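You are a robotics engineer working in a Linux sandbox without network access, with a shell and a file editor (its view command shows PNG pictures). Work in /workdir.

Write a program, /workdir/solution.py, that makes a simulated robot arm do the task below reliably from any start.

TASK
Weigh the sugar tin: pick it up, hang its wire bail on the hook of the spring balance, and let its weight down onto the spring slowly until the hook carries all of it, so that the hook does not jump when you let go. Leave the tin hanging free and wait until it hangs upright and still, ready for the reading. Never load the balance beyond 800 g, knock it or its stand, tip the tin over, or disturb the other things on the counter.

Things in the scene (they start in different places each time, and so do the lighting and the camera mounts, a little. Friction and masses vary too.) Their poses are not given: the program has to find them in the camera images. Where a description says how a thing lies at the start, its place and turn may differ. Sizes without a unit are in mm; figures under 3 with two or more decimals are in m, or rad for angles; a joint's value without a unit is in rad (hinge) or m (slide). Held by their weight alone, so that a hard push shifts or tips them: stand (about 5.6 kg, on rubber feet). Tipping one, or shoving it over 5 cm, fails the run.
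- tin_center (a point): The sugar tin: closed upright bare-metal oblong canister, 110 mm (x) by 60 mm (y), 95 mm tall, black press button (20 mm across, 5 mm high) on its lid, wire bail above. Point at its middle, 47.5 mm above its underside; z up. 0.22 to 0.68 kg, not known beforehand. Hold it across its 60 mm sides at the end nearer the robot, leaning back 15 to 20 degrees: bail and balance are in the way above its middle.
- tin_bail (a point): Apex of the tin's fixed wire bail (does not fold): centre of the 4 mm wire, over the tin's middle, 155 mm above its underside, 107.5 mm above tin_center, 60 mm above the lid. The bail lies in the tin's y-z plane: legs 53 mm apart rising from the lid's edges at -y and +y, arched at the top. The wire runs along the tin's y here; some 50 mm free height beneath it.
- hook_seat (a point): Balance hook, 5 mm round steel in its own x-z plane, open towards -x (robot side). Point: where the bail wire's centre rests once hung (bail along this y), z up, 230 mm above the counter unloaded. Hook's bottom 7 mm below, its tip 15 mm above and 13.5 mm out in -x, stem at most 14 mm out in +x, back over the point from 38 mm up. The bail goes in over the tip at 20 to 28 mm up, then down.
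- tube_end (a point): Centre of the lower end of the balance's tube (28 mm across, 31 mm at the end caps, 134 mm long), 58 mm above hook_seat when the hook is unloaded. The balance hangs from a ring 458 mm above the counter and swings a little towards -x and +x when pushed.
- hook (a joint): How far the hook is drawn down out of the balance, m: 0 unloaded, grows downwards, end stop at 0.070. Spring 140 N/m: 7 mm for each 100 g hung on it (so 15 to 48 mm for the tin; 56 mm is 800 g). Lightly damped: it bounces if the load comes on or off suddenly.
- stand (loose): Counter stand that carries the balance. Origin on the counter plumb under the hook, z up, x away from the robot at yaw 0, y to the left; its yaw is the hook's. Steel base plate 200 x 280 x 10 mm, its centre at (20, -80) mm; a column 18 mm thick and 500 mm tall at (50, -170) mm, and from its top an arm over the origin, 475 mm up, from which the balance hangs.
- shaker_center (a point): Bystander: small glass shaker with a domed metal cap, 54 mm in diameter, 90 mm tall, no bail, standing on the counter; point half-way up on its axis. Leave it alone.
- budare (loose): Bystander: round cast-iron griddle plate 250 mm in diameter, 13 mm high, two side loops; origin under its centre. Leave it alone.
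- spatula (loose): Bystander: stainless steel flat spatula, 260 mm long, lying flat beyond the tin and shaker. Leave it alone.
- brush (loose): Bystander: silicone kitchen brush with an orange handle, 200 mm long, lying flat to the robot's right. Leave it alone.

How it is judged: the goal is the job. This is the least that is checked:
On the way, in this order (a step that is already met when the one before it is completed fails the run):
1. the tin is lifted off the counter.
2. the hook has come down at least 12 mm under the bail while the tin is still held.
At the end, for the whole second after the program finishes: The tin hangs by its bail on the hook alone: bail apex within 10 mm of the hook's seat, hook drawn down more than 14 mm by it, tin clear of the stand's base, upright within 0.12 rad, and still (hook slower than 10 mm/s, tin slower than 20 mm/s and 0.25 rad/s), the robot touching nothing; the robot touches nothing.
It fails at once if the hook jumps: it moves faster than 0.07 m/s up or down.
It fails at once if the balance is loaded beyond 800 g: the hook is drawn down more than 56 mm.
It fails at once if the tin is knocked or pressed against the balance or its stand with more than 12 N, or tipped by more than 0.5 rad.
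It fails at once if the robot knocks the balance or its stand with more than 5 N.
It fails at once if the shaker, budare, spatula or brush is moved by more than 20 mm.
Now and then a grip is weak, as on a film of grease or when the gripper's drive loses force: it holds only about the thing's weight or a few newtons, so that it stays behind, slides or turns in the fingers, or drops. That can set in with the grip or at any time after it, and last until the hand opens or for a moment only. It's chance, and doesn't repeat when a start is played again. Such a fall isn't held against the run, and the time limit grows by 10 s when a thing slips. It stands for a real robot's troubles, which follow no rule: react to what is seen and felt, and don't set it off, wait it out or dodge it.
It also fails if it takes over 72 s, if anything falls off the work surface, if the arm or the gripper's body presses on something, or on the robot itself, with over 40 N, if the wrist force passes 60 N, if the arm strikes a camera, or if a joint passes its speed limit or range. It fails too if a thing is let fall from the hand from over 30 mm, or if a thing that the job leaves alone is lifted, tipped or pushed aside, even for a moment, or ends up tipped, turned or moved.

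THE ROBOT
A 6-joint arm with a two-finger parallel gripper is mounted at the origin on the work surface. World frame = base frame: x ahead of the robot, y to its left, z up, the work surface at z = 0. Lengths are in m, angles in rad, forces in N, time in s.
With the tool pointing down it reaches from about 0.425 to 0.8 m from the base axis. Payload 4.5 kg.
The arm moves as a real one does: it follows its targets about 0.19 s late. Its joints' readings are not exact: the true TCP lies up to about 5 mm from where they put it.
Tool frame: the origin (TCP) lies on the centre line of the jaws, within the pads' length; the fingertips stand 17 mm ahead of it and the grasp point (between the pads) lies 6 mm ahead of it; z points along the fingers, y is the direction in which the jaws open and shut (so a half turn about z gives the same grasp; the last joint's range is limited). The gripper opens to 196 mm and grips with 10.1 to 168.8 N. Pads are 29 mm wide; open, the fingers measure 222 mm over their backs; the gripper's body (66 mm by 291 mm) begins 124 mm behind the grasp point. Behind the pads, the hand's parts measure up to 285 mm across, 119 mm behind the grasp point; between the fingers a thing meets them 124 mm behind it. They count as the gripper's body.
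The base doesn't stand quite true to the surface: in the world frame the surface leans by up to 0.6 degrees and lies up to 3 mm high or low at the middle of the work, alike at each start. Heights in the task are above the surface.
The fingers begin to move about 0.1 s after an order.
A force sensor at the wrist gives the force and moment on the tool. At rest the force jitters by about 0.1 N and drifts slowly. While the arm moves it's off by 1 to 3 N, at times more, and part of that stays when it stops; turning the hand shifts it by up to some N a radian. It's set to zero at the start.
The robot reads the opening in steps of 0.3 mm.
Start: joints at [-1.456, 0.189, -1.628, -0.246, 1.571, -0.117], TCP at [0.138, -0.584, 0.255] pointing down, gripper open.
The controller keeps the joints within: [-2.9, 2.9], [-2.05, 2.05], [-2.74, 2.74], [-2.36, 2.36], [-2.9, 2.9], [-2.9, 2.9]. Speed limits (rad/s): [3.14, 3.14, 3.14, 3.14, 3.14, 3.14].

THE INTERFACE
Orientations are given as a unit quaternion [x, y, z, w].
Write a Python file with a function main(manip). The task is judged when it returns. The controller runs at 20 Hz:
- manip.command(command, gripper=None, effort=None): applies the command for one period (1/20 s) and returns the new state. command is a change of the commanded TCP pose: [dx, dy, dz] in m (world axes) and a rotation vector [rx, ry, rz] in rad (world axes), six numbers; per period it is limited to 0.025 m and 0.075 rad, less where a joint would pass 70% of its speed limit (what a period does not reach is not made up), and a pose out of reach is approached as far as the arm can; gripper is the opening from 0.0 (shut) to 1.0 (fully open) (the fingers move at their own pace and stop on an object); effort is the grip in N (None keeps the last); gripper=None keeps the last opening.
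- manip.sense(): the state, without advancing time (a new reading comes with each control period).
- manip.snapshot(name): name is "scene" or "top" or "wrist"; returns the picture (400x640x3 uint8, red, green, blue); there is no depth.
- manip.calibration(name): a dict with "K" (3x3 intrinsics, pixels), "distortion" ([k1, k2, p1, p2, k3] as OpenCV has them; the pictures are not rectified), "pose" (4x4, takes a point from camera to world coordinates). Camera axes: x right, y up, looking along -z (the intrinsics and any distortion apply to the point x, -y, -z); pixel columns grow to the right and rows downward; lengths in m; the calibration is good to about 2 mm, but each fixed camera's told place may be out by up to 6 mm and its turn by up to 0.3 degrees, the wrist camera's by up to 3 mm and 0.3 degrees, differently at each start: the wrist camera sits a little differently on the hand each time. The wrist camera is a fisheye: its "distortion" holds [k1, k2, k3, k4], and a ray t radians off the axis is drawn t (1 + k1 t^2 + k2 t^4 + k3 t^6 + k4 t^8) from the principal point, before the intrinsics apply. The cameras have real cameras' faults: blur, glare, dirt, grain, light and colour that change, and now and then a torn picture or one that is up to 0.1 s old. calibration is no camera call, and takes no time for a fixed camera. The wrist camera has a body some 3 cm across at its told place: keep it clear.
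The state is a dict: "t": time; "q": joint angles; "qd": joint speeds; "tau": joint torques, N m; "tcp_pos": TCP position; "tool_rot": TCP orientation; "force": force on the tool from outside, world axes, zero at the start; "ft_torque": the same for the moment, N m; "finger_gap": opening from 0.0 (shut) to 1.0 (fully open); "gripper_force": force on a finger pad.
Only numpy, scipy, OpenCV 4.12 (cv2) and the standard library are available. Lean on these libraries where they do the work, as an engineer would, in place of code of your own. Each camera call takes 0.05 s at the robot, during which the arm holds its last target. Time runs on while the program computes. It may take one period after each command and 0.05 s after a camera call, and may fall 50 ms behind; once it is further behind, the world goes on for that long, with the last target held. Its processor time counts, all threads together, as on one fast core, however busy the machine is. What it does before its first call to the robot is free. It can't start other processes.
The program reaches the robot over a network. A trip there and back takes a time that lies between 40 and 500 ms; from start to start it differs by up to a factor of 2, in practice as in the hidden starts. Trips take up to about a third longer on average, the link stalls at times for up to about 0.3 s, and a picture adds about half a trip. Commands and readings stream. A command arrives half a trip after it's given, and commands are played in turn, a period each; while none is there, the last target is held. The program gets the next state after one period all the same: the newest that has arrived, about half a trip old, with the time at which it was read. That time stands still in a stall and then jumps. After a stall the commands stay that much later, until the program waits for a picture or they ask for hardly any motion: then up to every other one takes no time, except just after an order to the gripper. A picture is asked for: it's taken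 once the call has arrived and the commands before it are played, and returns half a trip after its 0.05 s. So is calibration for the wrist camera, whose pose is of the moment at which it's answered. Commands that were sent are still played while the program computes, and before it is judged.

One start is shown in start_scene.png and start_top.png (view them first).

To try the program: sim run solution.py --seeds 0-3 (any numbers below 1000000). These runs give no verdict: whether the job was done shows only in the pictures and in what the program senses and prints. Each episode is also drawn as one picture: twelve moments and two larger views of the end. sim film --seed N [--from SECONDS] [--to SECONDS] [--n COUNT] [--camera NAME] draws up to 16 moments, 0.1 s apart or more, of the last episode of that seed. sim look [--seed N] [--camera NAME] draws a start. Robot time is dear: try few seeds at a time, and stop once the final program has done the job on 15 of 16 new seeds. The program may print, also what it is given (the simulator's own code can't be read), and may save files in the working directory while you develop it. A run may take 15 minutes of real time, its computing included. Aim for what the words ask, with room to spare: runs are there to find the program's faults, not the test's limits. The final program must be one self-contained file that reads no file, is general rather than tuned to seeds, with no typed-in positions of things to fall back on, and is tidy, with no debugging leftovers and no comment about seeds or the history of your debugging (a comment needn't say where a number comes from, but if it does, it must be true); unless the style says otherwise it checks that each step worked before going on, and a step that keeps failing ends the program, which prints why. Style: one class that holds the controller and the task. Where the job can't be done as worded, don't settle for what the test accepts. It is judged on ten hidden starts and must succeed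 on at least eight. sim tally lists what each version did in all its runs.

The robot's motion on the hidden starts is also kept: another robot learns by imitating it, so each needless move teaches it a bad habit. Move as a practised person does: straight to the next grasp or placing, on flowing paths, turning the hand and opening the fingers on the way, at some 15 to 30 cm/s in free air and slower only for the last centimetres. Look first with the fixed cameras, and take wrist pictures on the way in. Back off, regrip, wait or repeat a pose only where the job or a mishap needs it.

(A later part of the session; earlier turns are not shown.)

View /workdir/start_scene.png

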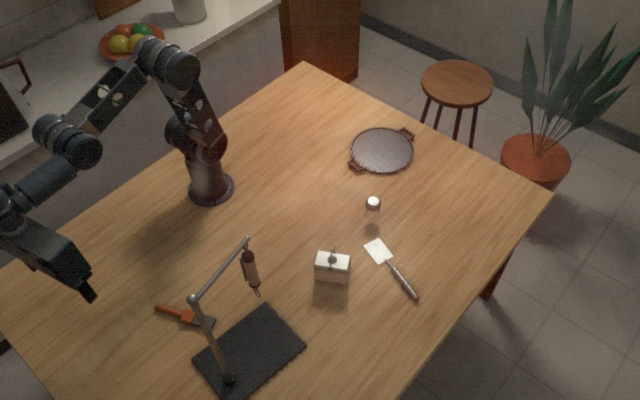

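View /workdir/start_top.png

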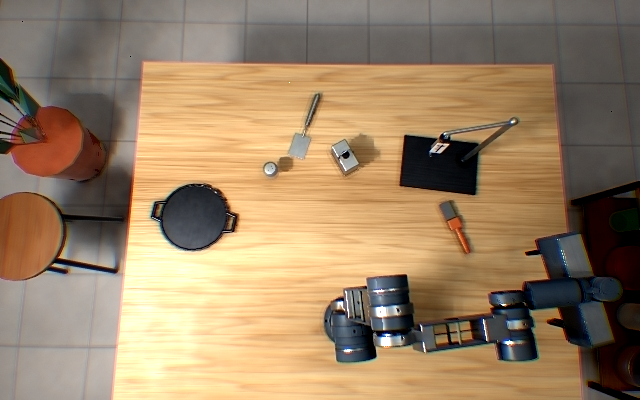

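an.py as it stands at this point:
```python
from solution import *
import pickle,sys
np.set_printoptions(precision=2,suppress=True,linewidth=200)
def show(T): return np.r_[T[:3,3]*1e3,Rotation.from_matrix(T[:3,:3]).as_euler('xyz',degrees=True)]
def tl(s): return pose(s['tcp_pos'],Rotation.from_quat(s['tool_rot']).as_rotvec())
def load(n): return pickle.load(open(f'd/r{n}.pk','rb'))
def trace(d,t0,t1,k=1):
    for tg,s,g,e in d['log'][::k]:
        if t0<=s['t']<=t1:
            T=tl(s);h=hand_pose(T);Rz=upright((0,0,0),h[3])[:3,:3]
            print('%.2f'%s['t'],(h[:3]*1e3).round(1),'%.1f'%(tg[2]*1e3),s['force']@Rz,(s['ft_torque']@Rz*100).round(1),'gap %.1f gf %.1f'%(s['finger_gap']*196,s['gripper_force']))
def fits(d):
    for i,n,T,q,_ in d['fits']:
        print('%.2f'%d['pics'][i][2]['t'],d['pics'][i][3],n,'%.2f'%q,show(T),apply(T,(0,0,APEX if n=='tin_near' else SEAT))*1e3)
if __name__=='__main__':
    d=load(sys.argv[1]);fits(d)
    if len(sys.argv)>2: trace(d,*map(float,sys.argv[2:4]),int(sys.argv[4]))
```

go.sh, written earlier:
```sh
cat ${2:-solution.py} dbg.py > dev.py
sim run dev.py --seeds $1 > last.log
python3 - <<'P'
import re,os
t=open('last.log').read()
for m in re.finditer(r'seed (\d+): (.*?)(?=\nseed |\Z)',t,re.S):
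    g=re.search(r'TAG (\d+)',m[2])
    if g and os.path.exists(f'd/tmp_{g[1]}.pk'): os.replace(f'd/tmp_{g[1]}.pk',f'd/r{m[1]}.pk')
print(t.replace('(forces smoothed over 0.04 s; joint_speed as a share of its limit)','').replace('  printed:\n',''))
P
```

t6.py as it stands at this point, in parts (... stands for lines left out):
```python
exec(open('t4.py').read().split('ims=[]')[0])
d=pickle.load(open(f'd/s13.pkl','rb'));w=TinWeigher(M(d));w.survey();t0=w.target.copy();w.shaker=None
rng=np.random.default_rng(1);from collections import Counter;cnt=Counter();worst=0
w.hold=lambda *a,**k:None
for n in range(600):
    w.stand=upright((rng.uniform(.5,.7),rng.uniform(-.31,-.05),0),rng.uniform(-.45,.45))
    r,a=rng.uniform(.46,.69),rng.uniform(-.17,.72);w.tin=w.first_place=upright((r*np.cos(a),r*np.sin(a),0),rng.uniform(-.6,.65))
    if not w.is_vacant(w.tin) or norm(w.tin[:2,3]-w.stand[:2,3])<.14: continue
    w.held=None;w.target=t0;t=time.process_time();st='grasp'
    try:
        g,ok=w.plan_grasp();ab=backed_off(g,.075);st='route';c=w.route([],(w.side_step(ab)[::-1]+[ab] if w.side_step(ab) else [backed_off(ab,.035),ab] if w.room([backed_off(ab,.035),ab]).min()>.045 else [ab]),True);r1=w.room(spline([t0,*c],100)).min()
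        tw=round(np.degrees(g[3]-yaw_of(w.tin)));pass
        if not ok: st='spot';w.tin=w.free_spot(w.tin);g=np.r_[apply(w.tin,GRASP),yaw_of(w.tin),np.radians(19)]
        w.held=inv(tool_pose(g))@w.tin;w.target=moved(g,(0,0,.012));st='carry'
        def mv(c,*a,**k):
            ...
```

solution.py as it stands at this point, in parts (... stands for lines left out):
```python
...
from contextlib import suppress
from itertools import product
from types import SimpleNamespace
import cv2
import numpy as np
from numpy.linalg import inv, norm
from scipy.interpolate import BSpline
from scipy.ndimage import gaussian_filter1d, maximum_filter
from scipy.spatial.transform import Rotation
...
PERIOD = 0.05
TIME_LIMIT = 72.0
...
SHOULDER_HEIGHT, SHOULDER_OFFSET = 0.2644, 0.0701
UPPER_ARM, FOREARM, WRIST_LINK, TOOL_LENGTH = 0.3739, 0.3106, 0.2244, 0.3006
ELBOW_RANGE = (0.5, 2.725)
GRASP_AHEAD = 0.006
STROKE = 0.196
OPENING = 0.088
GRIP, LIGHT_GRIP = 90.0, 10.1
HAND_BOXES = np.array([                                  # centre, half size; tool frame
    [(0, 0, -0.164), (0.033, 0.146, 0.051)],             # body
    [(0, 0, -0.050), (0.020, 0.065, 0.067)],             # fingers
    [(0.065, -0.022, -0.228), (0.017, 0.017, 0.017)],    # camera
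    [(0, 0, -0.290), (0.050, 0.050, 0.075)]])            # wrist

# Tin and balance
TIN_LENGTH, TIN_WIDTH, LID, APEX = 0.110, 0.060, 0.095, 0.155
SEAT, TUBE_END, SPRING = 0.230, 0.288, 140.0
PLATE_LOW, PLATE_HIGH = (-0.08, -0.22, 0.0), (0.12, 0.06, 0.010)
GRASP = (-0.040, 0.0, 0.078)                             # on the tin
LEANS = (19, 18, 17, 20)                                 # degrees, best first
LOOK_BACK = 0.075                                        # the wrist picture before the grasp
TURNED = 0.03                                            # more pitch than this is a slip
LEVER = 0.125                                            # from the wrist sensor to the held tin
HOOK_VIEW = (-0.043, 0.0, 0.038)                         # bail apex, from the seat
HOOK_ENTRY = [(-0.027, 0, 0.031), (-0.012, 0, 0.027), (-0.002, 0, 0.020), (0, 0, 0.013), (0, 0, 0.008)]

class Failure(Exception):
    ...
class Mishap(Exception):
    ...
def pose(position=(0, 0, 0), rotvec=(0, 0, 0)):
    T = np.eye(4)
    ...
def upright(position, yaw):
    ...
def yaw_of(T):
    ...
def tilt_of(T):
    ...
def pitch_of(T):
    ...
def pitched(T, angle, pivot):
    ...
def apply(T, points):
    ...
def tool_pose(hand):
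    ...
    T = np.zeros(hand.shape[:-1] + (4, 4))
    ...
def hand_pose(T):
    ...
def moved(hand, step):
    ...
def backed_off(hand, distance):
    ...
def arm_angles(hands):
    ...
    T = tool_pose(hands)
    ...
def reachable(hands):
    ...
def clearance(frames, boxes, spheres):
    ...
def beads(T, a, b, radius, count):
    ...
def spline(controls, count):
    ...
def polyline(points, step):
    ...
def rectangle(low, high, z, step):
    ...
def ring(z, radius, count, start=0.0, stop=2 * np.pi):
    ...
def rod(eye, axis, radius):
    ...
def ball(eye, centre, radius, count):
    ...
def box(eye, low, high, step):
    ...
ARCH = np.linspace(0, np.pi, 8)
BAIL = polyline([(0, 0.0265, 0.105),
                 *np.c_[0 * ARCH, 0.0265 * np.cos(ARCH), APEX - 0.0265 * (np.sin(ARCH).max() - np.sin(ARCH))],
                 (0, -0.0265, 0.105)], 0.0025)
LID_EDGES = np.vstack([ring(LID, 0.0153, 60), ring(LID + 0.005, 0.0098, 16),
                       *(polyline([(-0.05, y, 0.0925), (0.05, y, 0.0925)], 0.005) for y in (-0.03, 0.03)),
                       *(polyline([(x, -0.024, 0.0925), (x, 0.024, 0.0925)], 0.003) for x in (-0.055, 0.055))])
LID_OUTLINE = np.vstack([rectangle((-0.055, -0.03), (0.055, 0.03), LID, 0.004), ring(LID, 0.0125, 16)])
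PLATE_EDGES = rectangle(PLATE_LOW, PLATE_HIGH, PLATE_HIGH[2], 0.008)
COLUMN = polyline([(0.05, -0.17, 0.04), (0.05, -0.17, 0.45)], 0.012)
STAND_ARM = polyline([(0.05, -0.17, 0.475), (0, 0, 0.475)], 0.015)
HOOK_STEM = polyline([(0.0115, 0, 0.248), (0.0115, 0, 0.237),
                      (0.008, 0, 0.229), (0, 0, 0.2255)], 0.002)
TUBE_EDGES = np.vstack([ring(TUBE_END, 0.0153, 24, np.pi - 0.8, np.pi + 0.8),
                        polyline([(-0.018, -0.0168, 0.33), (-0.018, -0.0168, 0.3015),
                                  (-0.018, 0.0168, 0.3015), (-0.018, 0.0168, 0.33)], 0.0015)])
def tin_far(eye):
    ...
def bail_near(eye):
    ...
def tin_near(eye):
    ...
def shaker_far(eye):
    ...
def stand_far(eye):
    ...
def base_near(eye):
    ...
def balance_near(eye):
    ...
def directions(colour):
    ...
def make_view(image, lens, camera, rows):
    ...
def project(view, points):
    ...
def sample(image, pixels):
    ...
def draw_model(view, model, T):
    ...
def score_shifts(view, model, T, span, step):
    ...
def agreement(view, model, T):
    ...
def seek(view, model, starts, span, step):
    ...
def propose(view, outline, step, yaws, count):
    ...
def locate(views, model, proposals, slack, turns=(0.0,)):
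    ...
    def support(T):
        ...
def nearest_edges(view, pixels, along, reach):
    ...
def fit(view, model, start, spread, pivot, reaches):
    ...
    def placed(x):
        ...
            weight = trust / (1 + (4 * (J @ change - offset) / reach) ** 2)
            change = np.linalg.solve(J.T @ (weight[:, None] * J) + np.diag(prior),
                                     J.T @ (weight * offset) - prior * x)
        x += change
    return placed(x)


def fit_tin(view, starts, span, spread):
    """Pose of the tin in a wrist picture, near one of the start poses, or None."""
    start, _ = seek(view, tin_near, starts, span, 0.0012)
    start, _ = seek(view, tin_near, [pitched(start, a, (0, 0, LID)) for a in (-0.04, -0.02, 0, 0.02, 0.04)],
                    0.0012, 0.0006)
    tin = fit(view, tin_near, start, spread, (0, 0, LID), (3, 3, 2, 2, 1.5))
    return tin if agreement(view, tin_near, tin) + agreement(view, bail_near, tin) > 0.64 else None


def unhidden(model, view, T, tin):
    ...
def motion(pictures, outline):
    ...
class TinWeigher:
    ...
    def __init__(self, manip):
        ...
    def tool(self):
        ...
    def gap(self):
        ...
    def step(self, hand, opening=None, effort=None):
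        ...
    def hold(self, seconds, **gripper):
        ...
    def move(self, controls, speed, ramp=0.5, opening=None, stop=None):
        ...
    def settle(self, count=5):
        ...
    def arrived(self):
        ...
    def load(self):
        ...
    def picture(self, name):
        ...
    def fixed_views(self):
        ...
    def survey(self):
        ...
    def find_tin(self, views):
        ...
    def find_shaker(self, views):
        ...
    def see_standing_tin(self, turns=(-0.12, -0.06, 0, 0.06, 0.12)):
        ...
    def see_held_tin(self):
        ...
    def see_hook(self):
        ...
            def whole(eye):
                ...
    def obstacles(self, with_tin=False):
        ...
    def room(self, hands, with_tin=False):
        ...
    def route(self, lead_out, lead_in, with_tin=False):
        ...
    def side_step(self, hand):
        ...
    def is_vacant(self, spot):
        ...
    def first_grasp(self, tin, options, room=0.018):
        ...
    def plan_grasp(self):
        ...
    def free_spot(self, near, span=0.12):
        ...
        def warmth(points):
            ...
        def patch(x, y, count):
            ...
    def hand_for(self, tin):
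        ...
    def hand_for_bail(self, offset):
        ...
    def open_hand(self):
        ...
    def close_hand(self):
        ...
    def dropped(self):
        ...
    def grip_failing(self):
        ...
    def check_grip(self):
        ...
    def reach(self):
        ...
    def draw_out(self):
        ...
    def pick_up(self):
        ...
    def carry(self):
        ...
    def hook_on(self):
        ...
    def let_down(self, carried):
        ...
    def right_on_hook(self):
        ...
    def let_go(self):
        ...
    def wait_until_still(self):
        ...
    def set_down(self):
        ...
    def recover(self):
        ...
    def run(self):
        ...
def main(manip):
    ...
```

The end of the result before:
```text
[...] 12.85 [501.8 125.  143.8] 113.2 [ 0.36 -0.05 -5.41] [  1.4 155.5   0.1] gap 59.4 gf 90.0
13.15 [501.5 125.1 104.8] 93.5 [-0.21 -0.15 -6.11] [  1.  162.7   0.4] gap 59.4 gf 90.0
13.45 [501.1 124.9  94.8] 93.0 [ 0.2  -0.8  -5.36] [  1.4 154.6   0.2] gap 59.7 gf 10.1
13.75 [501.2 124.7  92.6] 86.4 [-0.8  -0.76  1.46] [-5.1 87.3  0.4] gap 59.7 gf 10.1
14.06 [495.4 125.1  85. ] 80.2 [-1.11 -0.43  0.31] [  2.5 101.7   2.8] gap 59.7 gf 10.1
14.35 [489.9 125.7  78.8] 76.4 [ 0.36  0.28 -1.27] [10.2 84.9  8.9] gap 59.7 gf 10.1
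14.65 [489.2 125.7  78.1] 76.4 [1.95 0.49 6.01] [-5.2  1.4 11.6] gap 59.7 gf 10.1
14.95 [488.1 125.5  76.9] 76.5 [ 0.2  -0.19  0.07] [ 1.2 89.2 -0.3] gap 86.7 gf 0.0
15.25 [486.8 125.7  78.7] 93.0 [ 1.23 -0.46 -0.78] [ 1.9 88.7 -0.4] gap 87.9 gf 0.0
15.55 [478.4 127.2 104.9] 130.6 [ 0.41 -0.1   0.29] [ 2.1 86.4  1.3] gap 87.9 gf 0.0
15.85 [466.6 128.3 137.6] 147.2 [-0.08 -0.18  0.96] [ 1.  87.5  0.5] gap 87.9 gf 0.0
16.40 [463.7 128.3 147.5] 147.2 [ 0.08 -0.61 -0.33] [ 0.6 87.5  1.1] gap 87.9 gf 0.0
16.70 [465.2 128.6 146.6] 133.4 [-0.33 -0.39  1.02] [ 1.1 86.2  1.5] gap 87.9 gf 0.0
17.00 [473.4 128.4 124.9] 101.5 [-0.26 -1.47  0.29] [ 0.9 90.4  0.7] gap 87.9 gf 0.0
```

```bash
cd /workdir; python3 an.py 26; python3 an.py 26 8.5 14.5 6 | tail -20; sed -n '/^class TinWeigher/,$p' solution.py; awk 'length>120' solution.py
```

```text
4.50 reach tin_near 0.82 [482.19  49.14  -1.55  -0.04  -0.29 -11.34] [481.45  49.39 153.45]
8.24 draw_out tin_near 0.54 [523.68  46.44  -1.16  -0.01   0.93 -10.72] [526.14  46.   153.82]
8.47 draw_out tin_near 0.55 [523.98  46.39  -1.16   0.01   0.81 -10.66] [526.13  45.97 153.82]
8.72 draw_out tin_near 0.92 [487.38  53.29  -1.1   -0.02  -0.24 -11.21] [486.76  53.46 153.9 ]
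13.12 reach tin_near 0.99 [488.14  54.23  -2.21   0.04  -0.32 -11.5 ] [487.27  54.3  152.78]
16.54 draw_out tin_near 0.99 [509.04  43.35  -3.72   0.19  -0.59 -11.9 ] [507.38  43.16 151.28]
19.84 pick_up tin_near 0.70 [503.21  45.22   2.35   0.06   2.52 -11.47] [509.84  43.71 157.2 ]
20.38 set_down tin_near 0.67 [503.35  45.17   2.13   0.05   2.44 -11.46] [509.8   43.73 156.99]
23.19 reach tin_near 0.96 [508.75  43.52  -3.09  -0.14  -0.2  -14.07] [508.32  44.02 151.91]
26.97 pick_up tin_near 0.94 [510.5   43.81   8.15   0.07  -0.74 -13.03] [508.5   44.08 163.14]
28.02 set_down tin_near 0.50 [491.63  49.82   8.68   0.1    8.76 -11.9 ] [514.66  44.68 161.87]
28.25 set_down tin_near 0.67 [502.13  47.37   2.31   0.02   2.9  -11.99] [509.78  45.7  157.11]
31.45 reach tin_near 1.00 [508.24  45.8   -3.76  -0.15  -0.19 -14.19] [507.85  46.32 151.24]
35.23 pick_up tin_near 0.96 [510.04  45.71   7.43   0.13  -0.77 -13.29] [507.93  45.83 162.42]
38.65 hook_on tin_near 0.81 [ 453.23 -189.63  115.78   -0.01   -0.97    8.89] [ 450.65 -190.01  270.76]
38.65 hook_on <lambda> 0.78 [ 499.05 -183.67   -0.89   -0.06   -0.26    7.67] [ 497.98 -183.58  229.11]
38.65 hook_on whole 0.69 [ 498.43 -182.58    1.35   -0.04    0.07    7.4 ] [ 498.69 -182.4   231.35]
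45.61 wait_until_still tin_near 0.86 [ 499.56 -185.93   54.78   -2.34   -0.48    2.58] [ 497.97 -179.67  209.64]
31.45 reach tin_near 1.00 [508.24  45.8   -3.76  -0.15  -0.19 -14.19] [507.85  46.32 151.24]
35.23 pick_up tin_near 0.96 [510.04  45.71   7.43   0.13  -0.77 -13.29] [507.93  45.83 162.42]
38.65 hook_on tin_near 0.81 [ 453.23 -189.63  115.78   -0.01   -0.97    8.89] [ 450.65 -190.01  270.76]
38.65 hook_on <lambda> 0.78 [ 499.05 -183.67   -0.89   -0.06   -0.26    7.67] [ 497.98 -183.58  229.11]
38.65 hook_on whole 0.69 [ 498.43 -182.58    1.35   -0.04    0.07    7.4 ] [ 498.69 -182.4   231.35]
45.61 wait_until_still tin_near 0.86 [ 499.56 -185.93   54.78   -2.34   -0.48    2.58] [ 497.97 -179.67  209.64]
9.25 [472.6  56.8  77. ] 76.5 [ 0.02  0.32 -0.13] [ 2.1 65.7 -0.9] gap 87.9 gf 0.0
9.55 [472.6  56.8  77. ] 76.5 [ 0.02  0.28 -0.2 ] [ 2.7 65.9 -1.2] gap 87.9 gf 0.0
9.83 [471.9  56.8  78.5] 93.5 [ 0.17  0.05 -0.87] [ 2.4 66.7 -0.4] gap 87.9 gf 0.0
10.14 [466.   58.  104.7] 132.1 [ 0.77 -0.01 -0.12] [ 1.9 65.2 -1.2] gap 87.9 gf 0.0
10.45 [457.7  59.7 140.1] 149.1 [0.11 0.25 0.97] [ 3.1 64.9 -1.7] gap 87.9 gf 0.0
10.75 [454.9  60.2 149.1] 149.2 [-0.09  0.22 -0.33] [ 3.1 65.8 -1.2] gap 87.9 gf 0.0
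11.78 [454.8  60.3 149.8] 149.3 [ 0.3   0.33 -0.36] [ 3.2 65.2 -1.2] gap 87.9 gf 0.0
12.08 [454.6  60.5 151. ] 161.0 [ 0.13  0.22 -0.05] [ 3.  64.1 -1.2] gap 87.9 gf 0.0
12.38 [446.6  62.1 156.8] 161.7 [ 0.79 -0.12 -2.39] [ 3.1 56.9 -1.8] gap 87.9 gf 0.0
12.68 [422.6  67.7 168.6] 150.1 [-1.58 -0.32  1.01] [ 1.1 85.3 -1. ] gap 87.9 gf 0.0
13.32 [423.7  67.4 150.8] 150.0 [0.   0.   0.05] [ 1.7 75.8 -0.3] gap 87.9 gf 0.0
13.62 [424.8  66.9 148.4] 136.6 [-0.2   0.41  0.49] [ 2.8 76.5 -0.7] gap 87.9 gf 0.0
13.92 [432.4  65.  128.4] 105.3 [ 0.32  0.18 -0.33] [ 3.  75.  -0.2] gap 87.9 gf 0.0
14.22 [442.5  62.7  97.5] 78.9 [0.49 1.05 0.06] [ 2.7 74.3 -1. ] gap 87.9 gf 0.0
class TinWeigher:
    """The controller and the task."""

    def __init__(self, manip):
        self.manip = manip
        self.state = manip.sense()
        self.target = hand_pose(self.tool())
        self.lens = manip.calibration("wrist")
        self.mount = inv(self.tool()) @ self.lens["pose"]
        self.stand = self.tin = self.first_place = self.shaker = self.scene = None
        self.hanging = None     # pose of the tin once the hook carries it
        self.corrections = np.zeros((2, 3))     # of the fixed cameras' places
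        self.held = None        # pose of the tin in the tool frame
        self.moment = None      # what the tin's weight adds to the wrist moment

    # ------------------------------------------------------------ controller

    def tool(self):
        return pose(self.state["tcp_pos"], Rotation.from_quat(self.state["tool_rot"]).as_rotvec())

    def gap(self):
        return self.state["finger_gap"] * STROKE

    def step(self, hand, opening=None, effort=None):
        old, new = tool_pose(self.target), tool_pose(hand)
        turn = Rotation.from_matrix(new[:3, :3] @ old[:3, :3].T).as_rotvec()
        self.state = self.manip.command(np.r_[new[:3, 3] - old[:3, 3], turn], effort=effort,
                                        gripper=None if opening is None else opening / STROKE)
        self.target = np.array(hand)

    def hold(self, seconds, **gripper):
        for _ in range(round(seconds / PERIOD)):
            self.step(self.target, **gripper)

    def move(self, controls, speed, ramp=0.5, opening=None, stop=None):
        """Glide along a spline to the last control pose. Brakes and returns False as soon as `stop` holds."""
        path = spline([self.target, *controls], 200)
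        delta = np.diff(path, axis=0)
        pace = np.max([norm(delta[:, :3], axis=1) / speed, norm(delta[:, 3:], axis=1) / 0.9,
                       np.abs(np.diff(arm_angles(path), axis=0)).max(1) / 1.3], axis=0)
        clock = np.r_[0, np.cumsum(gaussian_filter1d(pace, 4, mode="nearest"))]
        window = np.hanning(round(ramp / PERIOD) + 2)[1:-1]
        ticks = np.convolve(np.ones(max(1, int(np.ceil(clock[-1] / PERIOD)))), window)
        time, throttle = 0.0, 1.0
        for tick in clock[-1] * ticks / ticks.sum():
            if throttle < 1 or (stop and stop()):
                throttle -= 0.25
            if throttle <= 0:
                break
            time += throttle * tick
            self.step([np.interp(time, clock, column) for column in path.T], opening)
        return throttle == 1

    def settle(self, count=5):
        """Wait for the arm to stand still. Returns the mean load over `count` fresh readings."""
        loads = []
        self.hold(0.25)
        for _ in range(40):
            before = self.state["t"]
            self.hold(PERIOD)
            if self.state["t"] > before and np.abs(self.state["qd"]).max() < 0.012 and self.arrived():
                loads.append(self.load())
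            if len(loads) == count:
                return np.mean(loads, axis=0)
        self.target = hand_pose(self.tool())
        return self.load()

    def arrived(self):
        return norm(hand_pose(self.tool())[:3] - self.target[:3]) < 0.002

    def load(self):
        """Downward force on the hand, and the moment about the line of the jaws."""
        return np.array([-self.state["force"][2], -self.state["ft_torque"] @ self.tool()[:3, 1]])

    def picture(self, name):
        image = self.manip.snapshot(name)
        self.state = self.manip.sense()
        if name == "wrist":
            return make_view(image, self.lens, self.tool() @ self.mount, 245)
        lens = self.manip.calibration(name)
        return make_view(image, lens, np.array(lens["pose"]), len(image) - 3)

    # ------------------------------------------------------------ seeing

    def fixed_views(self):
        views = [self.picture("top"), self.picture("scene")]
        for view, correction in zip(views, self.corrections):
            view.camera[:3, 3] += correction
        return views

    def survey(self):
        """Find the stand, the tin and the shaker in the fixed cameras, which are made to agree on the stand."""
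        for _ in range(3):
            views = self.fixed_views()
            proposals = [T for view in views
                         for T in propose(view, PLATE_EDGES, 0.008, np.radians(np.arange(-60, 61, 4)), 2)]
            stands, score = locate(views, stand_far, proposals, 6, np.radians(np.arange(-4, 4.1, 1)))
            if score < 0.4:
                continue
            self.stand = upright(np.mean(stands, 0)[:3, 3], yaw_of(stands[0]))
            for view, seen, correction in zip(views, stands, self.corrections):
                view.camera[:3, 3] += self.stand[:3, 3] - seen[:3, 3]
                correction += self.stand[:3, 3] - seen[:3, 3]
            if self.find_tin(views):
                self.find_shaker(views)
                self.first_place, self.scene = self.tin, views[1]
                return
        raise Failure("the fixed cameras show no stand, or no upright tin")

    def find_tin(self, views):
        proposals = [T for view in views
                     for T in propose(view, LID_OUTLINE, 0.004, np.radians(np.arange(-90, 90, 7.5)), 6)]
        tins, score = locate(views, tin_far, proposals, 2, np.radians(np.arange(-4.5, 4.6, 1.5)))
        place, yaw = np.mean(tins, 0)[:3, 3], yaw_of(tins[0])
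        bearing = np.arctan2(place[1], place[0])
        self.tin = upright(place, bearing + (yaw - bearing + np.pi / 2) % np.pi - np.pi / 2)
        return score > 0.25

    def find_shaker(self, views):
        proposals = [T for view in views for T in propose(view, ring(0.075, 0.024, 32), 0.004, [0.0], 6)
                     if norm(T[:2, 3] - self.tin[:2, 3]) > 0.06]
        shakers, score = locate(views, shaker_far, proposals, 2)
        self.shaker = np.mean(shakers, 0)[:3, 3] if score > 0.4 else None

    def see_standing_tin(self, turns=(-0.12, -0.06, 0, 0.06, 0.12)):
        """Refine the pose of the tin on the counter with the wrist camera."""
        starts = [self.tin @ upright((0, 0, 0), turn) for turn in turns]
        for span in (0.016, 0.016, 0.04):
            tin = fit_tin(self.picture("wrist"), starts, span, (0.01, 0.01, 0.005, 0.005, 0.01, 0.05))
            if tin is not None:
                self.tin = upright(apply(tin, (0, 0, LID)) - (0, 0, LID), yaw_of(tin))
                return
        raise Mishap("the wrist camera does not find the tin")

    def see_held_tin(self):
        """Update how the tin sits in the fingers, where it can slide and turn. Returns the picture."""
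        pads = apply(inv(self.held), (0, 0, GRASP_AHEAD))
        for span, drops in ((0.006, [0]), (0.012, [0, 0.01]), (0.012, [0.005, 0.02])):
            view = self.picture("wrist")
            expected = self.tool() @ self.held
            starts = [pitched(pose((0, 0, -drop)) @ expected, pitch - pitch_of(expected), pads)
                      for pitch in np.arange(-0.02, 1.1, 0.06) for drop in drops]
            tin = fit_tin(view, starts, span, (0.01, 0.01, 0.005, 0.005, 0.03, 0.03))
            if tin is not None:
                level = upright(apply(tin, (0, 0, APEX)) - (0, 0, APEX), yaw_of(tin))
                pitch = pitch_of(tin) if pitch_of(tin) > TURNED else 0.0
                self.held = inv(self.tool()) @ pitched(level, pitch, (0, 0, APEX))
                return view
        raise Mishap("the tin is no longer to be seen in the fingers")

    def see_hook(self):
        """Refine the pose of the stand, from the same wrist picture as that of the held tin."""
        for _ in range(3):
            view = self.see_held_tin()
            self.check_grip()
            base = unhidden(base_near, view, self.stand, self.tool() @ self.held)

            def whole(eye):
                return np.vstack([base(eye), balance_near(eye)])

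            starts = [self.stand @ upright((0, 0, 0), turn) for turn in np.radians([-2, 0, 2])]
            stand, _ = seek(view, base, starts, 0.018, 0.0015)
            stand = fit(view, base, stand, (0.01, 0.01, 0.01, 0.01, 0.01, 0.05), (0, 0, 0), (5, 3, 2))
            # The plate says little about the stand's tilt; where the tube is seen settles that.
            balance, _ = seek(view, balance_near, [stand], 0.008, 0.0005)
            dx, dy, _ = apply(inv(stand), balance[:3, 3]) / TUBE_END
            stand = fit(view, whole, stand @ pose(rotvec=(-dy, dx, 0)), (0.01, 0.01, 0.01, 0.02, 0.02, 0.05),
                        (0, 0, SEAT), (4, 3, 2, 1.5))
            if min(agreement(view, base, stand), agreement(view, balance_near, stand)) > 0.3:
                self.stand = upright(apply(stand, (0, 0, SEAT)) - (0, 0, SEAT), yaw_of(stand))
                return
        raise Mishap("the wrist camera does not find the hook")

    # ------------------------------------------------------------ planning

    def obstacles(self, with_tin=False):
        parts = [beads(self.stand, (0, 0, 0.238), (0, 0, 0.278), 0.016, 4),
                 beads(self.stand, (0, 0, 0.305), (0, 0, 0.470), 0.025, 9),
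                 beads(self.stand, (0, 0, 0.475), (0.05, -0.17, 0.485), 0.015, 7),
                 beads(self.stand, (0.05, -0.17, 0.02), (0.05, -0.17, 0.50), 0.014, 16)]
        if with_tin:
            parts += [np.c_[apply(self.tin, BAIL[::4, :3]), np.full(len(BAIL[::4]), 0.004)],
                      beads(self.tin, (-0.03, 0, 0.06), (0.03, 0, 0.06), 0.04, 3)]
        return np.vstack(parts)

    def room(self, hands, with_tin=False):
        """Distance from the hand, and what it holds, to the stand (and the standing tin) at each pose."""
        tools, obstacles = tool_pose(np.atleast_2d(hands)), self.obstacles(with_tin)
        room = clearance(tools, HAND_BOXES, obstacles)
        if self.held is not None:
            bail = np.array([[(0, 0, 0.126), (0.003, 0.029, 0.031)]])
            room = np.minimum(room, clearance(tools @ self.held, bail, obstacles))
        return room

    def route(self, lead_out, lead_in, with_tin=False):
        """Control poses from `lead_out` to `lead_in`, bowed just enough to clear the base and the stand."""
        straight = np.linspace([self.target, *lead_out][-1], lead_in[0], 4)[1:3]
        radius = norm(straight[:, :2], axis=1, keepdims=True)
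        outward = straight[:, :2] / radius
        straight[:, :2] = outward * np.maximum(radius, 0.42)
        bows = [np.c_[out * outward, np.tile((rise, 0, 0), (2, 1))] for out, rise in
                sorted(product(np.arange(-0.12, 0.07, 0.02), (0, 0.04, 0.08)), key=norm)]
        detours = np.random.default_rng(0).normal(0, 1, (400, 2, 5))
        detours[..., 2] = np.abs(detours[..., 2])
        bows += [detour * (0.07, 0.12, 0.04, 0.3, 0) for detour in sorted(detours, key=norm)]
        best, most = None, -np.inf
        for bow in bows:
            controls = [*lead_out, *(straight + bow), *lead_in]
            path = spline([self.target, *controls], 50)
            if not reachable(path[2:]) or norm(path[:, :2], axis=1).min() < 0.35:
                continue
            room = self.room(path, with_tin)
            wanted = np.minimum(0.045, np.min(
                [0.8 * room[end] + 0.15 * norm(path[:, :2] - path[end, :2], axis=1) for end in (0, -1)], axis=0))
            spare = (room - wanted).min()
            if spare >= 0:
                return controls
            merit = spare - 0.05 * norm(bow[:, :3])
            if merit > most and room.min() > min(0.008, 0.8 * room[0], 0.8 * room[-1]):
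                best, most = controls, merit
        if best is None:
            raise Failure("there is no clear path past the stand")
        return best

    def side_step(self, hand):
        """Poses that lead from `hand` round the balance, if that is in the way of backing straight out."""
        ahead, left = upright((0, 0, 0), hand[3])[:3, :2].T
        away = left * np.sign(left @ (hand[:3] - self.stand[:3, 3]))
        for aside in np.arange(0, 0.15, 0.02):
            out = moved(hand, aside * away)
            back = moved(out, -0.14 * ahead + (0, 0, 0.05))
            if self.room(np.linspace(out, back, 8)).min() > (0.04 if aside else min(0.02, 0.8 * self.room(hand)[0])):
                return [out, back] if aside else []
        return []

    def is_vacant(self, spot):
        """Whether a tin at `spot` keeps clear of the stand's plate and the shaker."""
        outline = apply(inv(self.stand) @ spot, rectangle((-0.062, -0.04), (0.062, 0.04), 0, 0.015)[:, :3])[:, :2]
        if np.all((outline > PLATE_LOW[:2]) & (outline < PLATE_HIGH[:2]), axis=1).any():
            return False
        return self.shaker is None or norm(np.maximum(
            np.abs(apply(inv(spot), self.shaker)[:2]) - (0.055, 0.045), 0)) > 0.04

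    def first_grasp(self, tin, options, room=0.018):
        """The first (twist, lean), in degrees, that is within reach and leaves room to the balance."""
        for twist, lean in np.radians(options):
            hand = np.r_[apply(tin, GRASP), yaw_of(tin) + twist, lean]
            nearby = [hand, backed_off(hand, LOOK_BACK), moved(hand, (0, 0, 0.06)), moved(hand, (0, 0, 0.11))]
            if reachable(nearby) and self.room(nearby).min() > room:
                return hand
        return None

    def plan_grasp(self):
        """A grasp, and whether the tin can be hung with it. If not, it is good for shifting the tin."""
        grasp = self.first_grasp(self.tin, [(0, lean) for lean in LEANS])
        if grasp is not None:
            return grasp, True
        options = product(range(-24, 25, 8), range(-6, 41, 2))
        grasp = self.first_grasp(self.tin, sorted(options, key=lambda o: 3 * abs(o[0]) + abs(o[1] - LEANS[0])))
        if grasp is None:
            raise Failure("the tin stands where the hand cannot grasp it")
        return grasp, False

    def free_spot(self, near, span=0.12):
        """The nearest bare patch of counter where the tin can be grasped with the full lean."""
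        def warmth(points):
            colour = sample(self.scene.colour, project(self.scene, points)[None])[0]
            return (colour[:, 0] - colour[:, 2]) / (colour.sum(1) + 1)

        def patch(x, y, count):
            return np.array(list(product(np.linspace(-x, x, count), np.linspace(-y, y, count), [0.0])))

        wood = np.median(warmth(apply(near, patch(0.2, 0.2, 15))))
        footprint, best, least = patch(0.06, 0.04, 9), None, np.inf
        for shift in sorted(patch(span, span, 25), key=norm):
            if norm(shift) > least:
                break
            spot = pose(shift) @ near
            if not self.is_vacant(spot) or self.first_grasp(spot @ pose((-0.004, 0, 0)), [(0, LEANS[0])], 0.035) is None:
                continue
            points = apply(spot, footprint)
            uncovered = np.any(np.abs(apply(inv(self.first_place), points)[:, :2]) > (0.07, 0.05), axis=1)
            cost = norm(shift) + 0.2 * np.mean(uncovered & (warmth(points) < 0.5 * wood))
            if cost < least:
                best, least = spot, cost
        if best is None:
            raise Failure("there is no free place to put the tin")
        return best

    def hand_for(self, tin):
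        return hand_pose(tin @ inv(self.held))

    def hand_for_bail(self, offset):
        """The hand pose that holds the tin upright, its apex `offset` from the hook's seat."""
        return self.hand_for(self.stand @ pose(np.add(offset, (0, 0, SEAT - APEX))))

    # ------------------------------------------------------------ the task

    def open_hand(self):
        self.held = None
        for _ in range(30):
            self.step(self.target, opening=OPENING)
            if self.gap() > TIN_WIDTH + 0.01:
                return
        raise Failure("the fingers do not open")

    def close_hand(self):
        """Grip the standing tin, which the jaws centre between them."""
        gaps = [self.gap()]
        for _ in range(30):
            self.step(self.target, opening=0.0, effort=GRIP)
            gaps.append(self.gap())
            if self.state["gripper_force"] > 0.8 * GRIP or max(gaps[-4:]) < TIN_WIDTH + 0.002:
                break
        self.tin = self.tin @ pose(apply(inv(self.tin), self.target[:3]) * (0, 1, 0))
        self.held = inv(tool_pose(self.target)) @ self.tin
        if self.dropped() or self.gap() > TIN_WIDTH + 0.002 + 0.035 * abs(self.target[3] - yaw_of(self.tin)):
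            raise Mishap("the fingers did not close on the tin's sides")

    def dropped(self):
        return self.gap() < TIN_WIDTH - 0.008

    def grip_failing(self):
        return self.dropped() or self.state["gripper_force"] < 0.3 * GRIP

    def check_grip(self):
        if abs(pitch_of(self.tool() @ self.held)) > TURNED:
            raise Mishap("the tin turned in the fingers")
        if apply(inv(self.held), (0, 0, GRASP_AHEAD))[2] > LID - 0.006:
            raise Mishap("the tin slid down in the fingers")
        if apply(inv(self.held), self.mount[:3, 3])[0] > -0.042:
            raise Mishap("this grip would bring the camera too near the balance")

    def reach(self):
        """Bring the open fingers round the tin's near end, with a look from above on the way."""
        above = backed_off(self.plan_grasp()[0], LOOK_BACK)
        if norm(above[:3] - self.target[:3]) > 0.03:
            lead_in = self.side_step(above)[::-1]
            if not lead_in and self.room([backed_off(above, 0.035), above]).min() > 0.045:
                lead_in = [backed_off(above, 0.035)]
            self.move(self.route([], [*lead_in, above], with_tin=True), 0.30, 0.7, OPENING)
        self.hold(0.2)
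        self.see_standing_tin()
        grasp, final = self.plan_grasp()
        self.move([backed_off(grasp, 0.04), grasp], 0.12)
        if not final:
            self.draw_out()

    def draw_out(self):
        """Shift a tin that cannot be grasped with the full lean, then lean the open hand round it."""
        spot = self.free_spot(self.tin)
        twist = self.target[3] - yaw_of(self.tin)
        self.settle(1)
        self.close_hand()
        start, end = self.target, self.hand_for(spot)
        self.move([moved(start, (0, 0, 0.008)), moved(end, (0, 0, 0.008)), end], 0.08, 0.4)
        self.hold(0.15)
        self.open_hand()
        self.tin = spot
        self.see_standing_tin(np.arange(min(twist, 0) - 0.06, max(twist, 0) + 0.07, 0.06))
        grasp, final = self.plan_grasp()
        if not final:
            raise Mishap("the tin did not come along to its new place")
        self.move([grasp], 0.1, 0.4)

    def pick_up(self):
        """Grip the tin, lift it just clear of the counter and feel its weight."""
        empty = self.settle(6)
        self.close_hand()
        self.move([moved(self.target, (0, 0, 0.012))], 0.04, 0.3)
        weight, self.moment = self.settle(6) - empty
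        self.see_held_tin()
        self.check_grip()
        if weight < 1.5 or (self.tool() @ self.held)[2, 3] < self.tin[2, 3] + 0.005:
            raise Mishap("the tin did not come up with the hand")
        if abs(self.moment / LEVER - weight) > 1.0:
            raise Mishap("force and moment disagree about the tin's weight")

    def carry(self):
        """Lift the tin above the things on the counter and bring its bail before the hook."""
        view = self.hand_for_bail(HOOK_VIEW)
        rise = [np.r_[self.target[:2], view[2] + z, self.target[3:]] for z in (-0.07, -0.02, 0.005)]
        lead_in = [self.hand_for_bail(np.add(HOOK_VIEW, (-0.02, 0, 0))), view]
        if not self.move(self.route(rise + self.side_step(rise[-1]), lead_in), 0.22, 0.7, stop=self.grip_failing):
            raise Mishap("the grip gave way")

    def hook_on(self):
        """Pass the bail over the hook's tip. Returns the load on the hand while it carries all of the tin."""
        carried = self.settle(6)
        self.see_hook()
        self.target = hand_pose(self.tool())
        self.move([self.hand_for_bail(offset) for offset in HOOK_ENTRY], 0.05, 0.3)
        return carried

    def let_down(self, carried):
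        """Lower the tin until the wrist moment shows that the hook has taken all of its weight."""
        stiffness = SPRING * LEVER
        stretch = self.moment / stiffness
        seated = self.hand_for_bail((0, 0, 0))[2]
        self.hanging = self.stand @ pose((0, 0, SEAT - APEX - stretch))
        level, levels, speed = seated - stretch, [], 0.0
        while (left := self.target[2] - max(level, seated - 0.052)) > 0.0006:
            speed = min(speed + 0.004, 0.016 if self.target[2] > seated - 0.003 else 0.024, 0.002 + 3 * left)
            self.step(moved(self.target, (0, 0, -speed * PERIOD)))
            height, drawn = hand_pose(self.tool())[2], (carried - self.load())[1] / stiffness
            if drawn > 0.25 * stretch and height < seated + 0.004:
                levels.append(height + drawn - stretch)
                level = np.mean(levels[-10:])
            elif not levels and height < seated - 0.008 - 0.25 * stretch:
                raise Mishap("the bail missed the hook")
        for _ in range(4):
            left = stretch - (carried - self.settle(6))[1] / stiffness
            if self.dropped():
                return
            if abs(self.target[2] - left - (seated - stretch)) > 0.006 and self.right_on_hook():
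                return
            if abs(left) < 0.001:
                return
            self.move([moved(self.target, (0, 0, -np.clip(0.8 * left, -0.004, 0.004)))], 0.01, 0.2)
        if abs(left) > 0.002:
            raise Failure("the hook does not take the tin's weight")

    def right_on_hook(self):
        """If the tin has turned in the fingers while on the hook, bring it to where it would hang."""
        self.see_held_tin()
        if pitch_of(self.tool() @ self.held) < TURNED:
            return False
        if norm(apply(inv(self.hanging) @ self.tool() @ self.held, (0, 0, APEX))[:2]) > 0.045:
            raise Mishap("the bail missed the hook")
        hand = self.hand_for(self.hanging)
        while not reachable(hand) and hand[4] > self.target[4]:
            hand[4] -= 0.02
        self.move([hand], 0.012)
        self.settle(1)
        return True

    def let_go(self):
        self.open_hand()
        self.move([backed_off(self.target, 0.08)], 0.15)

    def wait_until_still(self):
        """Watch the tin until it has stopped swinging, and check that it hangs upright from the hook."""
        self.settle(1)
        watched, misses = [], 0
        while self.state["t"] < TIME_LIMIT - 3 and misses < 20:
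            view = self.picture("wrist")
            watched.append((self.state["t"], cv2.cvtColor(np.uint8(view.colour.clip(0, 255)), cv2.COLOR_RGB2GRAY)))
            while len(watched) > 4 and watched[-1][0] - watched[1][0] > 0.7:
                watched.pop(0)
            if len(watched) < 4 or watched[-1][0] - watched[0][0] < 0.7:
                continue
            if motion([grey for _, grey in watched], draw_model(view, tin_near, self.hanging)[1]) > 0.5:
                continue
            starts = [self.hanging @ upright((0, 0, 0), turn) for turn in (-0.08, 0, 0.08)]
            tin = fit_tin(view, starts, 0.010, (0.01, 0.01, 0.005, 0.05, 0.05, 0.1))
            if tin is not None and tilt_of(tin) < 0.12:
                return
            misses += 1
        raise Failure("the tin is not seen to hang upright and still")

    # ------------------------------------------------------------ mishaps

    def set_down(self):
        """Stand a tin that has slipped in the fingers on the counter, rolling it off its low edge if need be."""
        with suppress(Mishap):
            self.see_held_tin()
        tin = self.tool() @ self.held
        pitch, pads = max(pitch_of(tin), 0.0), apply(inv(self.held), (0, 0, GRASP_AHEAD))
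        spot, travel = self.tin, norm(self.target[:2] - apply(self.tin, pads)[:2]) > 0.02
        if travel:
            spot = self.free_spot(upright((*tin[:2, 3], self.tin[2, 3]), yaw_of(tin)), 0.24)
        roll = [np.r_[apply(pitched(spot, angle, (TIN_LENGTH / 2, 0, 0)), pads), self.target[3:]]
                for angle in np.linspace(pitch, 0, 4)]
        touch = moved(roll[0], (0, 0, 0.004))
        if travel:
            over = np.r_[touch[:2], max(self.target[2], touch[2] + 0.03), touch[3:]]
            clear = moved(self.target, -0.05 * self.stand[:3, 0] * (self.room(self.target)[0] < 0.04))
            self.move(self.route([clear], [over, over, touch]), 0.15, stop=self.dropped)
        elif self.target[2] > touch[2]:
            self.move([touch], 0.08, stop=self.dropped)
        if not self.dropped():
            self.hold(0.15, effort=LIGHT_GRIP)
            self.move(roll, 0.03, 0.3, stop=lambda: self.load()[0] < -10)
            self.hold(0.25)
            self.tin = spot

    def recover(self):
        """Get the tin standing on the counter, the open hand clear of it, and its place known."""
        self.settle(1)
        if self.held is not None and not self.dropped():
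            self.set_down()
        lost = self.held is None or self.dropped()
        self.open_hand()
        if self.target[2] < LID + 0.03 or self.room(self.target)[0] < 0.04:
            self.move([backed_off(self.target, LOOK_BACK)], 0.15)
        if lost:
            self.hold(0.5)
            if not self.find_tin(self.fixed_views()):
                raise Failure("the tin is lost, or no longer stands upright")

    def run(self):
        self.survey()
        for attempts_left in (3, 2, 1, 0):
            try:
                self.reach()
                self.pick_up()
                self.carry()
                self.let_down(self.hook_on())
                break
            except Mishap as mishap:
                print(f"Mishap: {mishap}.")
                self.recover()
                if not attempts_left:
                    raise Failure(f"after four attempts, {mishap}") from None
        self.let_go()
        self.wait_until_still()
        print(f"The tin hangs still on the balance; it weighs about {self.moment / LEVER / 9.81 * 1000:.0f} g.")


def main(manip):
    try:
        TinWeigher(manip).run()
    except Failure as failure:
        print(f"Stopped: {failure}.")
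            if not self.is_vacant(spot) or self.first_grasp(spot @ pose((-0.004, 0, 0)), [(0, LEANS[0])], 0.035) is None:
```

```bash
cd /workdir; python3 - <<'E'
s=open('solution.py').read()
def rep(a,b):
    global s
    assert a in s,a
    s=s.replace(a,b)
def between(a,b,new):
    global s
    i=s.index(a);j=s.index(b,i);s=s[:i]+new+s[j:]
rep("def fit_tin(view, starts, span, spread):","def fit_tin(view, starts, span, spread, least=0.64):")
rep('near one of the start poses, or None."""','near one of the start poses; None if it agrees less than `least`."""')
rep("tin) > 0.64 else None","tin) > least else None")
rep("for span, drops in ((0.006, [0]), (0.012, [0, 0.01]), (0.012, [0.005, 0.02])):","for span, drops, least in ((0.006, [0], 0.76), (0.010, [0, 0.012], 0.72), (0.012, [0, 0.008, 0.02], 0.62)):")
rep("(0.01, 0.01, 0.005, 0.005, 0.03, 0.03))","(0.01, 0.01, 0.005, 0.005, 0.03, 0.03), least)")
between("    def is_vacant","    def first_grasp",'''    def on_plate(self, spot):
        outline = apply(inv(self.stand) @ spot, rectangle((-0.062, -0.04), (0.062, 0.04), 0, 0.015)[:, :3])[:, :2]
        return np.all((outline > PLATE_LOW[:2]) & (outline < PLATE_HIGH[:2]), axis=1).any()

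    def shaker_distance(self, spot):
        """From the shaker's axis to a tin at `spot` with the fingers round it."""
        if self.shaker is None:
            return np.inf
        return norm(np.maximum(np.abs(apply(inv(spot), self.shaker)[:2]) - (0.055, 0.045), 0))

''')
between("            if not self.is_vacant(spot)","            points = apply(spot, footprint)",'''            if self.on_plate(spot) or self.shaker_distance(spot) < 0.04:
                continue
            if self.shaker_distance(pose(shift / 2) @ near) < min(0.035, self.shaker_distance(near)):
                continue
            if self.first_grasp(spot @ pose((-0.004, 0, 0)), [(0, LEANS[0])], room=0.035) is None:
                continue
''')
rep('''bring it to where it would hang."""
        self.see_held_tin()''','''bring it to where it would hang."""
        with suppress(Mishap):
            self.see_held_tin()''')
rep('''            if self.dropped():
                return
            if abs(self.target[2] - left - (seated - stretch)) > 0.006 and self.right_on_hook():
                return
            if abs(left) < 0.001:
                return
''','''            slipped = abs(self.target[2] - left - (seated - stretch)) > 0.006
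            if self.dropped() or (slipped and self.right_on_hook()) or abs(left) < 0.001:
                return
''')
rep("def settle(self, count=5):","def settle(self, count):")
rep("# degrees, best first","# degrees, best first")
open('solution.py','w').write(s)
s=open('t6.py').read().replace("not w.is_vacant(w.tin)","w.on_plate(w.tin)");open('t6.py','w').write(s)
E
cat > mg.py <<'E'
from an import *
for n in sys.argv[1:]:
    d=load(n);ev={e[0]:e for e in d['ev']};L=d['log'];w=d['w']
    if 'let_go' not in ev: print(n,'no hang');continue
    S={s['t']:s for _,s,_,_ in L[ev['let_down'][2]+12:ev['let_go'][2]]};t=np.array(list(S));z=np.array([s['tcp_pos'][2] for s in S.values()])
    T=[f for f in d['fits'] if f[1]=='tin_near'][-1];St=[f for f in d['fits'] if f[1]=='whole'][-1][2];R=inv(St)@T[2]
    ent=[s for _,s,_,_ in L[ev['hook_on'][2]+10:ev['let_down'][2]+6]]
    print(n,'vmax %.0f mm/s'%(np.abs(np.diff(z)/np.diff(t))[np.diff(t)>.03].max()*1e3),'tin vs stand rpy',show(R)[3:],'apex',(apply(R,(0,0,APEX))-(0,0,SEAT))*1e3,'expected %.1f'%(w['moment']/LEVER/140*1e3),'end %.1f'%d['pics'][-1][2]['t'])
E
python3 t6.py | tail -2; python3 mg.py 0 9 11 12 18 20 21 22 23 24 25 26 27
```

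```text
tight 0.04549597637148995 0.024000000000000028 0.16069237472154418 True
Counter({(True, 0): 458, (False, 0): 78, (False, -8): 4, (False, 8): 4, (False, -16): 3}) 0.4344365900000007
0 vmax 24 mm/s tin vs stand rpy [-0.72 -1.41 -0.43] apex [ -1.74   0.82 -28.62] expected 29.2 end 19.7
9 vmax 25 mm/s tin vs stand rpy [ 0.46 -0.91  0.34] apex [ -0.98  -0.4  -48.2 ] expected 45.4 end 20.5
11 vmax 25 mm/s tin vs stand rpy [-1.65 -0.84 -0.68] apex [ -1.32   1.79 -35.58] expected 36.1 end 21.6
12 vmax 24 mm/s tin vs stand rpy [ 0.31 -1.09 -0.19] apex [ -1.44  -0.21 -47.68] expected 46.1 end 27.6
18 vmax 24 mm/s tin vs stand rpy [ 0.16 -1.39  0.49] apex [ -1.7    0.41 -20.72] expected 20.4 end 30.7
20 vmax 25 mm/s tin vs stand rpy [ 0.54 -1.33 -0.16] apex [ -1.    -0.87 -39.24] expected 36.6 end 21.6
21 vmax 24 mm/s tin vs stand rpy [-0.29 -2.35  0.05] apex [ -3.32   0.71 -28.39] expected 31.5 end 19.4
22 vmax 24 mm/s tin vs stand rpy [-1.33 -0.61 -0.14] apex [  0.27   1.24 -32.55] expected 30.1 end 20.3
23 vmax 23 mm/s tin vs stand rpy [-0.49 -1.65 -0.04] apex [ -0.82   0.67 -16.61] expected 16.8 end 19.7
24 vmax 25 mm/s tin vs stand rpy [-0.77 -0.79 -0.99] apex [ -1.27   0.73 -39.53] expected 37.8 end 31.1
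25 vmax 25 mm/s tin vs stand rpy [-1.62 -1.31 -0.55] apex [ -0.68   1.4  -39.6 ] expected 36.7 end 24.3
26 vmax 25 mm/s tin vs stand rpy [-2.3  -0.55 -4.83] apex [ -0.33   2.81 -21.7 ] expected 21.8 end 45.6
27 vmax 25 mm/s tin vs stand rpy [ 0.3  -2.11 -0.17] apex [ -2.62  -0.61 -35.56] expected 36.0 end 23.3
```

```bash
cd /workdir; md5sum solution.py; bash go.sh 100-107 | grep -v drawn; python3 st.py $(seq 100 107); python3 mg.py $(seq 100 107)
```

```text
f3bcc9a90cdfe9d4fea9d89d6b146f8e  solution.py
seed 100: ran (25.11 s, 1.54 s of it while the program computed)
  peaks : {'wrist_N': 7.26, 'joint_speed': 0.41}
    The tin hangs still on the balance; it weighs about 617 g.
    TAG 16760795 survey@0.0 reach@0.3 draw_out@6.3 pick_up@10.3 carry@12.8 hook_on@15.4 let_down@17.6 let_go@20.9 wait_until_still@22.2
seed 101: ran (33.88 s, 1.55 s of it while the program computed)
  peaks : {'wrist_N': 7.82, 'joint_speed': 0.4}
    MISHAP pick_up 13.2 the tin slid down in the fingers
    Mishap: the tin slid down in the fingers.
    The tin hangs still on the balance; it weighs about 712 g.
    TAG 15557515 survey@0.0 reach@0.4 draw_out@6.1 pick_up@10.4 recover@13.2 set_down@13.7 reach@16.0 pick_up@17.8 carry@20.2 hook_on@23.4 let_down@25.7 let_go@29.4 wait_until_still@30.6
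seed 102: ran (22.96 s, 0.97 s of it while the program computed)
  peaks : {'wrist_N': 4.83, 'joint_speed': 0.29}
    The tin hangs still on the balance; it weighs about 356 g.
    TAG 15028216 survey@0.0 reach@0.3 pick_up@6.5 carry@8.8 hook_on@13.0 let_down@15.5 let_go@18.9 wait_until_still@20.1
seed 103: ran (24.54 s, 1.02 s of it while the program computed)
  peaks : {'wrist_N': 5.18, 'joint_speed': 0.39}
    The tin hangs still on the balance; it weighs about 426 g.
    TAG 16117263 survey@0.0 reach@0.4 draw_out@5.6 pick_up@9.7 carry@12.4 hook_on@15.2 let_down@17.6 let_go@20.5 wait_until_still@21.8
seed 104: ran (19.89 s, 0.99 s of it while the program computed)
  peaks : {'wrist_N': 5.83, 'joint_speed': 0.28}
    The tin hangs still on the balance; it weighs about 464 g.
    TAG 17414463 survey@0.0 reach@0.3 pick_up@5.9 carry@8.0 hook_on@10.5 let_down@12.8 let_go@15.8 wait_until_still@17.0
seed 105: ran (20.52 s, 0.97 s of it while the program computed)
  peaks : {'wrist_N': 4.52, 'joint_speed': 0.27}
    The tin hangs still on the balance; it weighs about 335 g.
    TAG 14655038 survey@0.0 reach@0.3 pick_up@6.3 carry@8.7 hook_on@11.6 let_down@14.0 let_go@16.5 wait_until_still@17.8
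seed 106: ran (19.77 s, 0.95 s of it while the program computed)
  peaks : {'wrist_N': 3.52, 'joint_speed': 0.34}
    The tin hangs still on the balance; it weighs about 231 g.
    TAG 14787721 survey@0.0 reach@0.3 pick_up@6.0 carry@8.3 hook_on@10.9 let_down@13.3 let_go@15.7 wait_until_still@17.0
seed 107: ran (28.87 s, 1.2 s of it while the program computed)
  peaks : {'wrist_N': 8.26, 'joint_speed': 0.38}
    MISHAP pick_up 8.7 the tin turned in the fingers
    Mishap: the tin turned in the fingers.
    The tin hangs still on the balance; it weighs about 620 g.
    TAG 14390182 survey@0.0 reach@0.4 pick_up@6.3 recover@8.7 set_down@9.1 reach@11.3 pick_up@13.0 carry@15.5 hook_on@18.9 let_down@21.2 let_go@24.6 wait_until_still@25.9
8 run

100 found tin_:0.97 tin_:0.88 tin_:1.01 tin_:1.07 <lam:0.76 whol:0.67 tin_:0.98 | pitch [-0.1, 0.2, -0.2, -1.6, -1.9]
   W 0.00 m/L 6.06  contact-seated -0.6 mm lever 0.127 ext 42.2 mm (=5.91 N) dF 5.72 | release dF [ 0.03  1.1  -0.1 ] dM/L [1.85 0.03 1.32] maxbend 2.589
101 found tin_:1.06 tin_:1.15 tin_:0.61 tin_:0.96 tin_:0.96 tin_:1.05 tin_:0.99 tin_:1.16 <lam:0.87 whol:0.61 tin_:1.08 | pitch [-0.3, -0.2, 6.5, -0.5, -0.8, -0.1, -0.2, -1.7, -1.0]
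   W 0.00 m/L 6.98  contact-seated -0.6 mm lever 0.126 ext 49.0 mm (=6.86 N) dF 6.77 | release dF [-0.12  1.34 -0.43] dM/L [1.94 0.29 1.38] maxbend 2.702
102 found tin_:0.88 tin_:0.99 tin_:0.98 <lam:0.80 whol:0.61 tin_:1.00 | pitch [2.6, -0.7, -1.3, -1.7]
   W 0.00 m/L 3.49  contact-seated 0.1 mm lever 0.119 ext 26.2 mm (=3.67 N) dF 3.70 | release dF [ 0.17  0.96 -0.02] dM/L [1.49 0.04 0.99] maxbend 2.487
103 found tin_:1.22 tin_:1.16 tin_:0.85 tin_:0.90 <lam:0.83 whol:0.71 tin_:0.85 | pitch [-0.4, -0.2, -0.9, -1.3, -1.5]
   W 0.00 m/L 4.18  contact-seated 1.0 mm lever 0.124 ext 29.7 mm (=4.15 N) dF 3.91 | release dF [-0.05  0.84  0.06] dM/L [ 1.05 -0.06  0.77] maxbend 2.709
104 found tin_:0.97 tin_:0.92 tin_:0.96 <lam:0.84 whol:0.68 tin_:1.03 | pitch [-0.7, -0.9, -1.3, -2.1]
   W 0.00 m/L 4.55  contact-seated -2.2 mm lever 0.126 ext 31.8 mm (=4.45 N) dF 4.60 | release dF [-0.05  1.33  0.05] dM/L [ 2.02 -0.04  1.41] maxbend 2.515
105 found tin_:1.13 tin_:1.08 tin_:1.06 <lam:0.88 whol:0.69 tin_:1.12 | pitch [-1.0, -0.6, -1.4, -1.7]
   W 0.00 m/L 3.28  contact-seated 0.5 mm lever 0.125 ext 22.9 mm (=3.20 N) dF 3.59 | release dF [0.06 0.84 0.17] dM/L [ 1.07 -0.12  0.8 ] maxbend 2.498
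106 found tin_:1.16 tin_:1.06 tin_:1.05 <lam:0.86 whol:0.73 tin_:1.00 | pitch [-0.5, -0.9, -0.8, -0.1]
   W 0.00 m/L 2.27  contact-seated 12.6 mm lever 0.055 ext 31.6 mm (=4.42 N) dF 2.03 | release dF [0.05 0.67 0.09] dM/L [ 0.89 -0.05  0.62] maxbend 2.580
107 found tin_:1.21 tin_:0.83 tin_:0.90 tin_:1.14 tin_:1.11 tin_:1.17 <lam:0.76 whol:0.62 tin_:1.09 | pitch [-1.1, 2.9, 0.7, -1.1, -1.1, -1.3, -0.7]
   W 0.00 m/L 6.09  contact-seated -1.3 mm lever 0.123 ext 43.7 mm (=6.12 N) dF 6.07 | release dF [-0.08  1.95  0.12] dM/L [ 2.79 -0.07  1.9 ] maxbend 2.655
100 vmax 25 mm/s tin vs stand rpy [-0.59 -1.74 -0.11] apex [ -1.36   0.26 -43.68] expected 43.3 end 23.7
101 vmax 25 mm/s tin vs stand rpy [-0.71 -1.04 -0.82] apex [ -1.25   0.76 -47.07] expected 49.9 end 32.5
102 vmax 24 mm/s tin vs stand rpy [-0.39 -1.69 -0.54] apex [ -1.89   0.46 -24.79] expected 24.9 end 21.6
103 vmax 24 mm/s tin vs stand rpy [-0.49 -1.55 -0.18] apex [ -2.66   0.95 -28.66] expected 29.9 end 23.1
104 vmax 24 mm/s tin vs stand rpy [-0.   -2.05 -0.38] apex [ -2.68   0.1  -29.91] expected 32.5 end 18.5
105 vmax 25 mm/s tin vs stand rpy [-0.26 -1.76 -0.43] apex [ -3.05   0.79 -20.3 ] expected 23.5 end 19.1
106 vmax 23 mm/s tin vs stand rpy [-2.41 -0.09 -3.99] apex [  1.34   2.42 -17.79] expected 16.2 end 18.4
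107 vmax 25 mm/s tin vs stand rpy [-1.11 -0.27 -0.64] apex [  0.02   0.64 -47.77] expected 43.5 end 27.5
```

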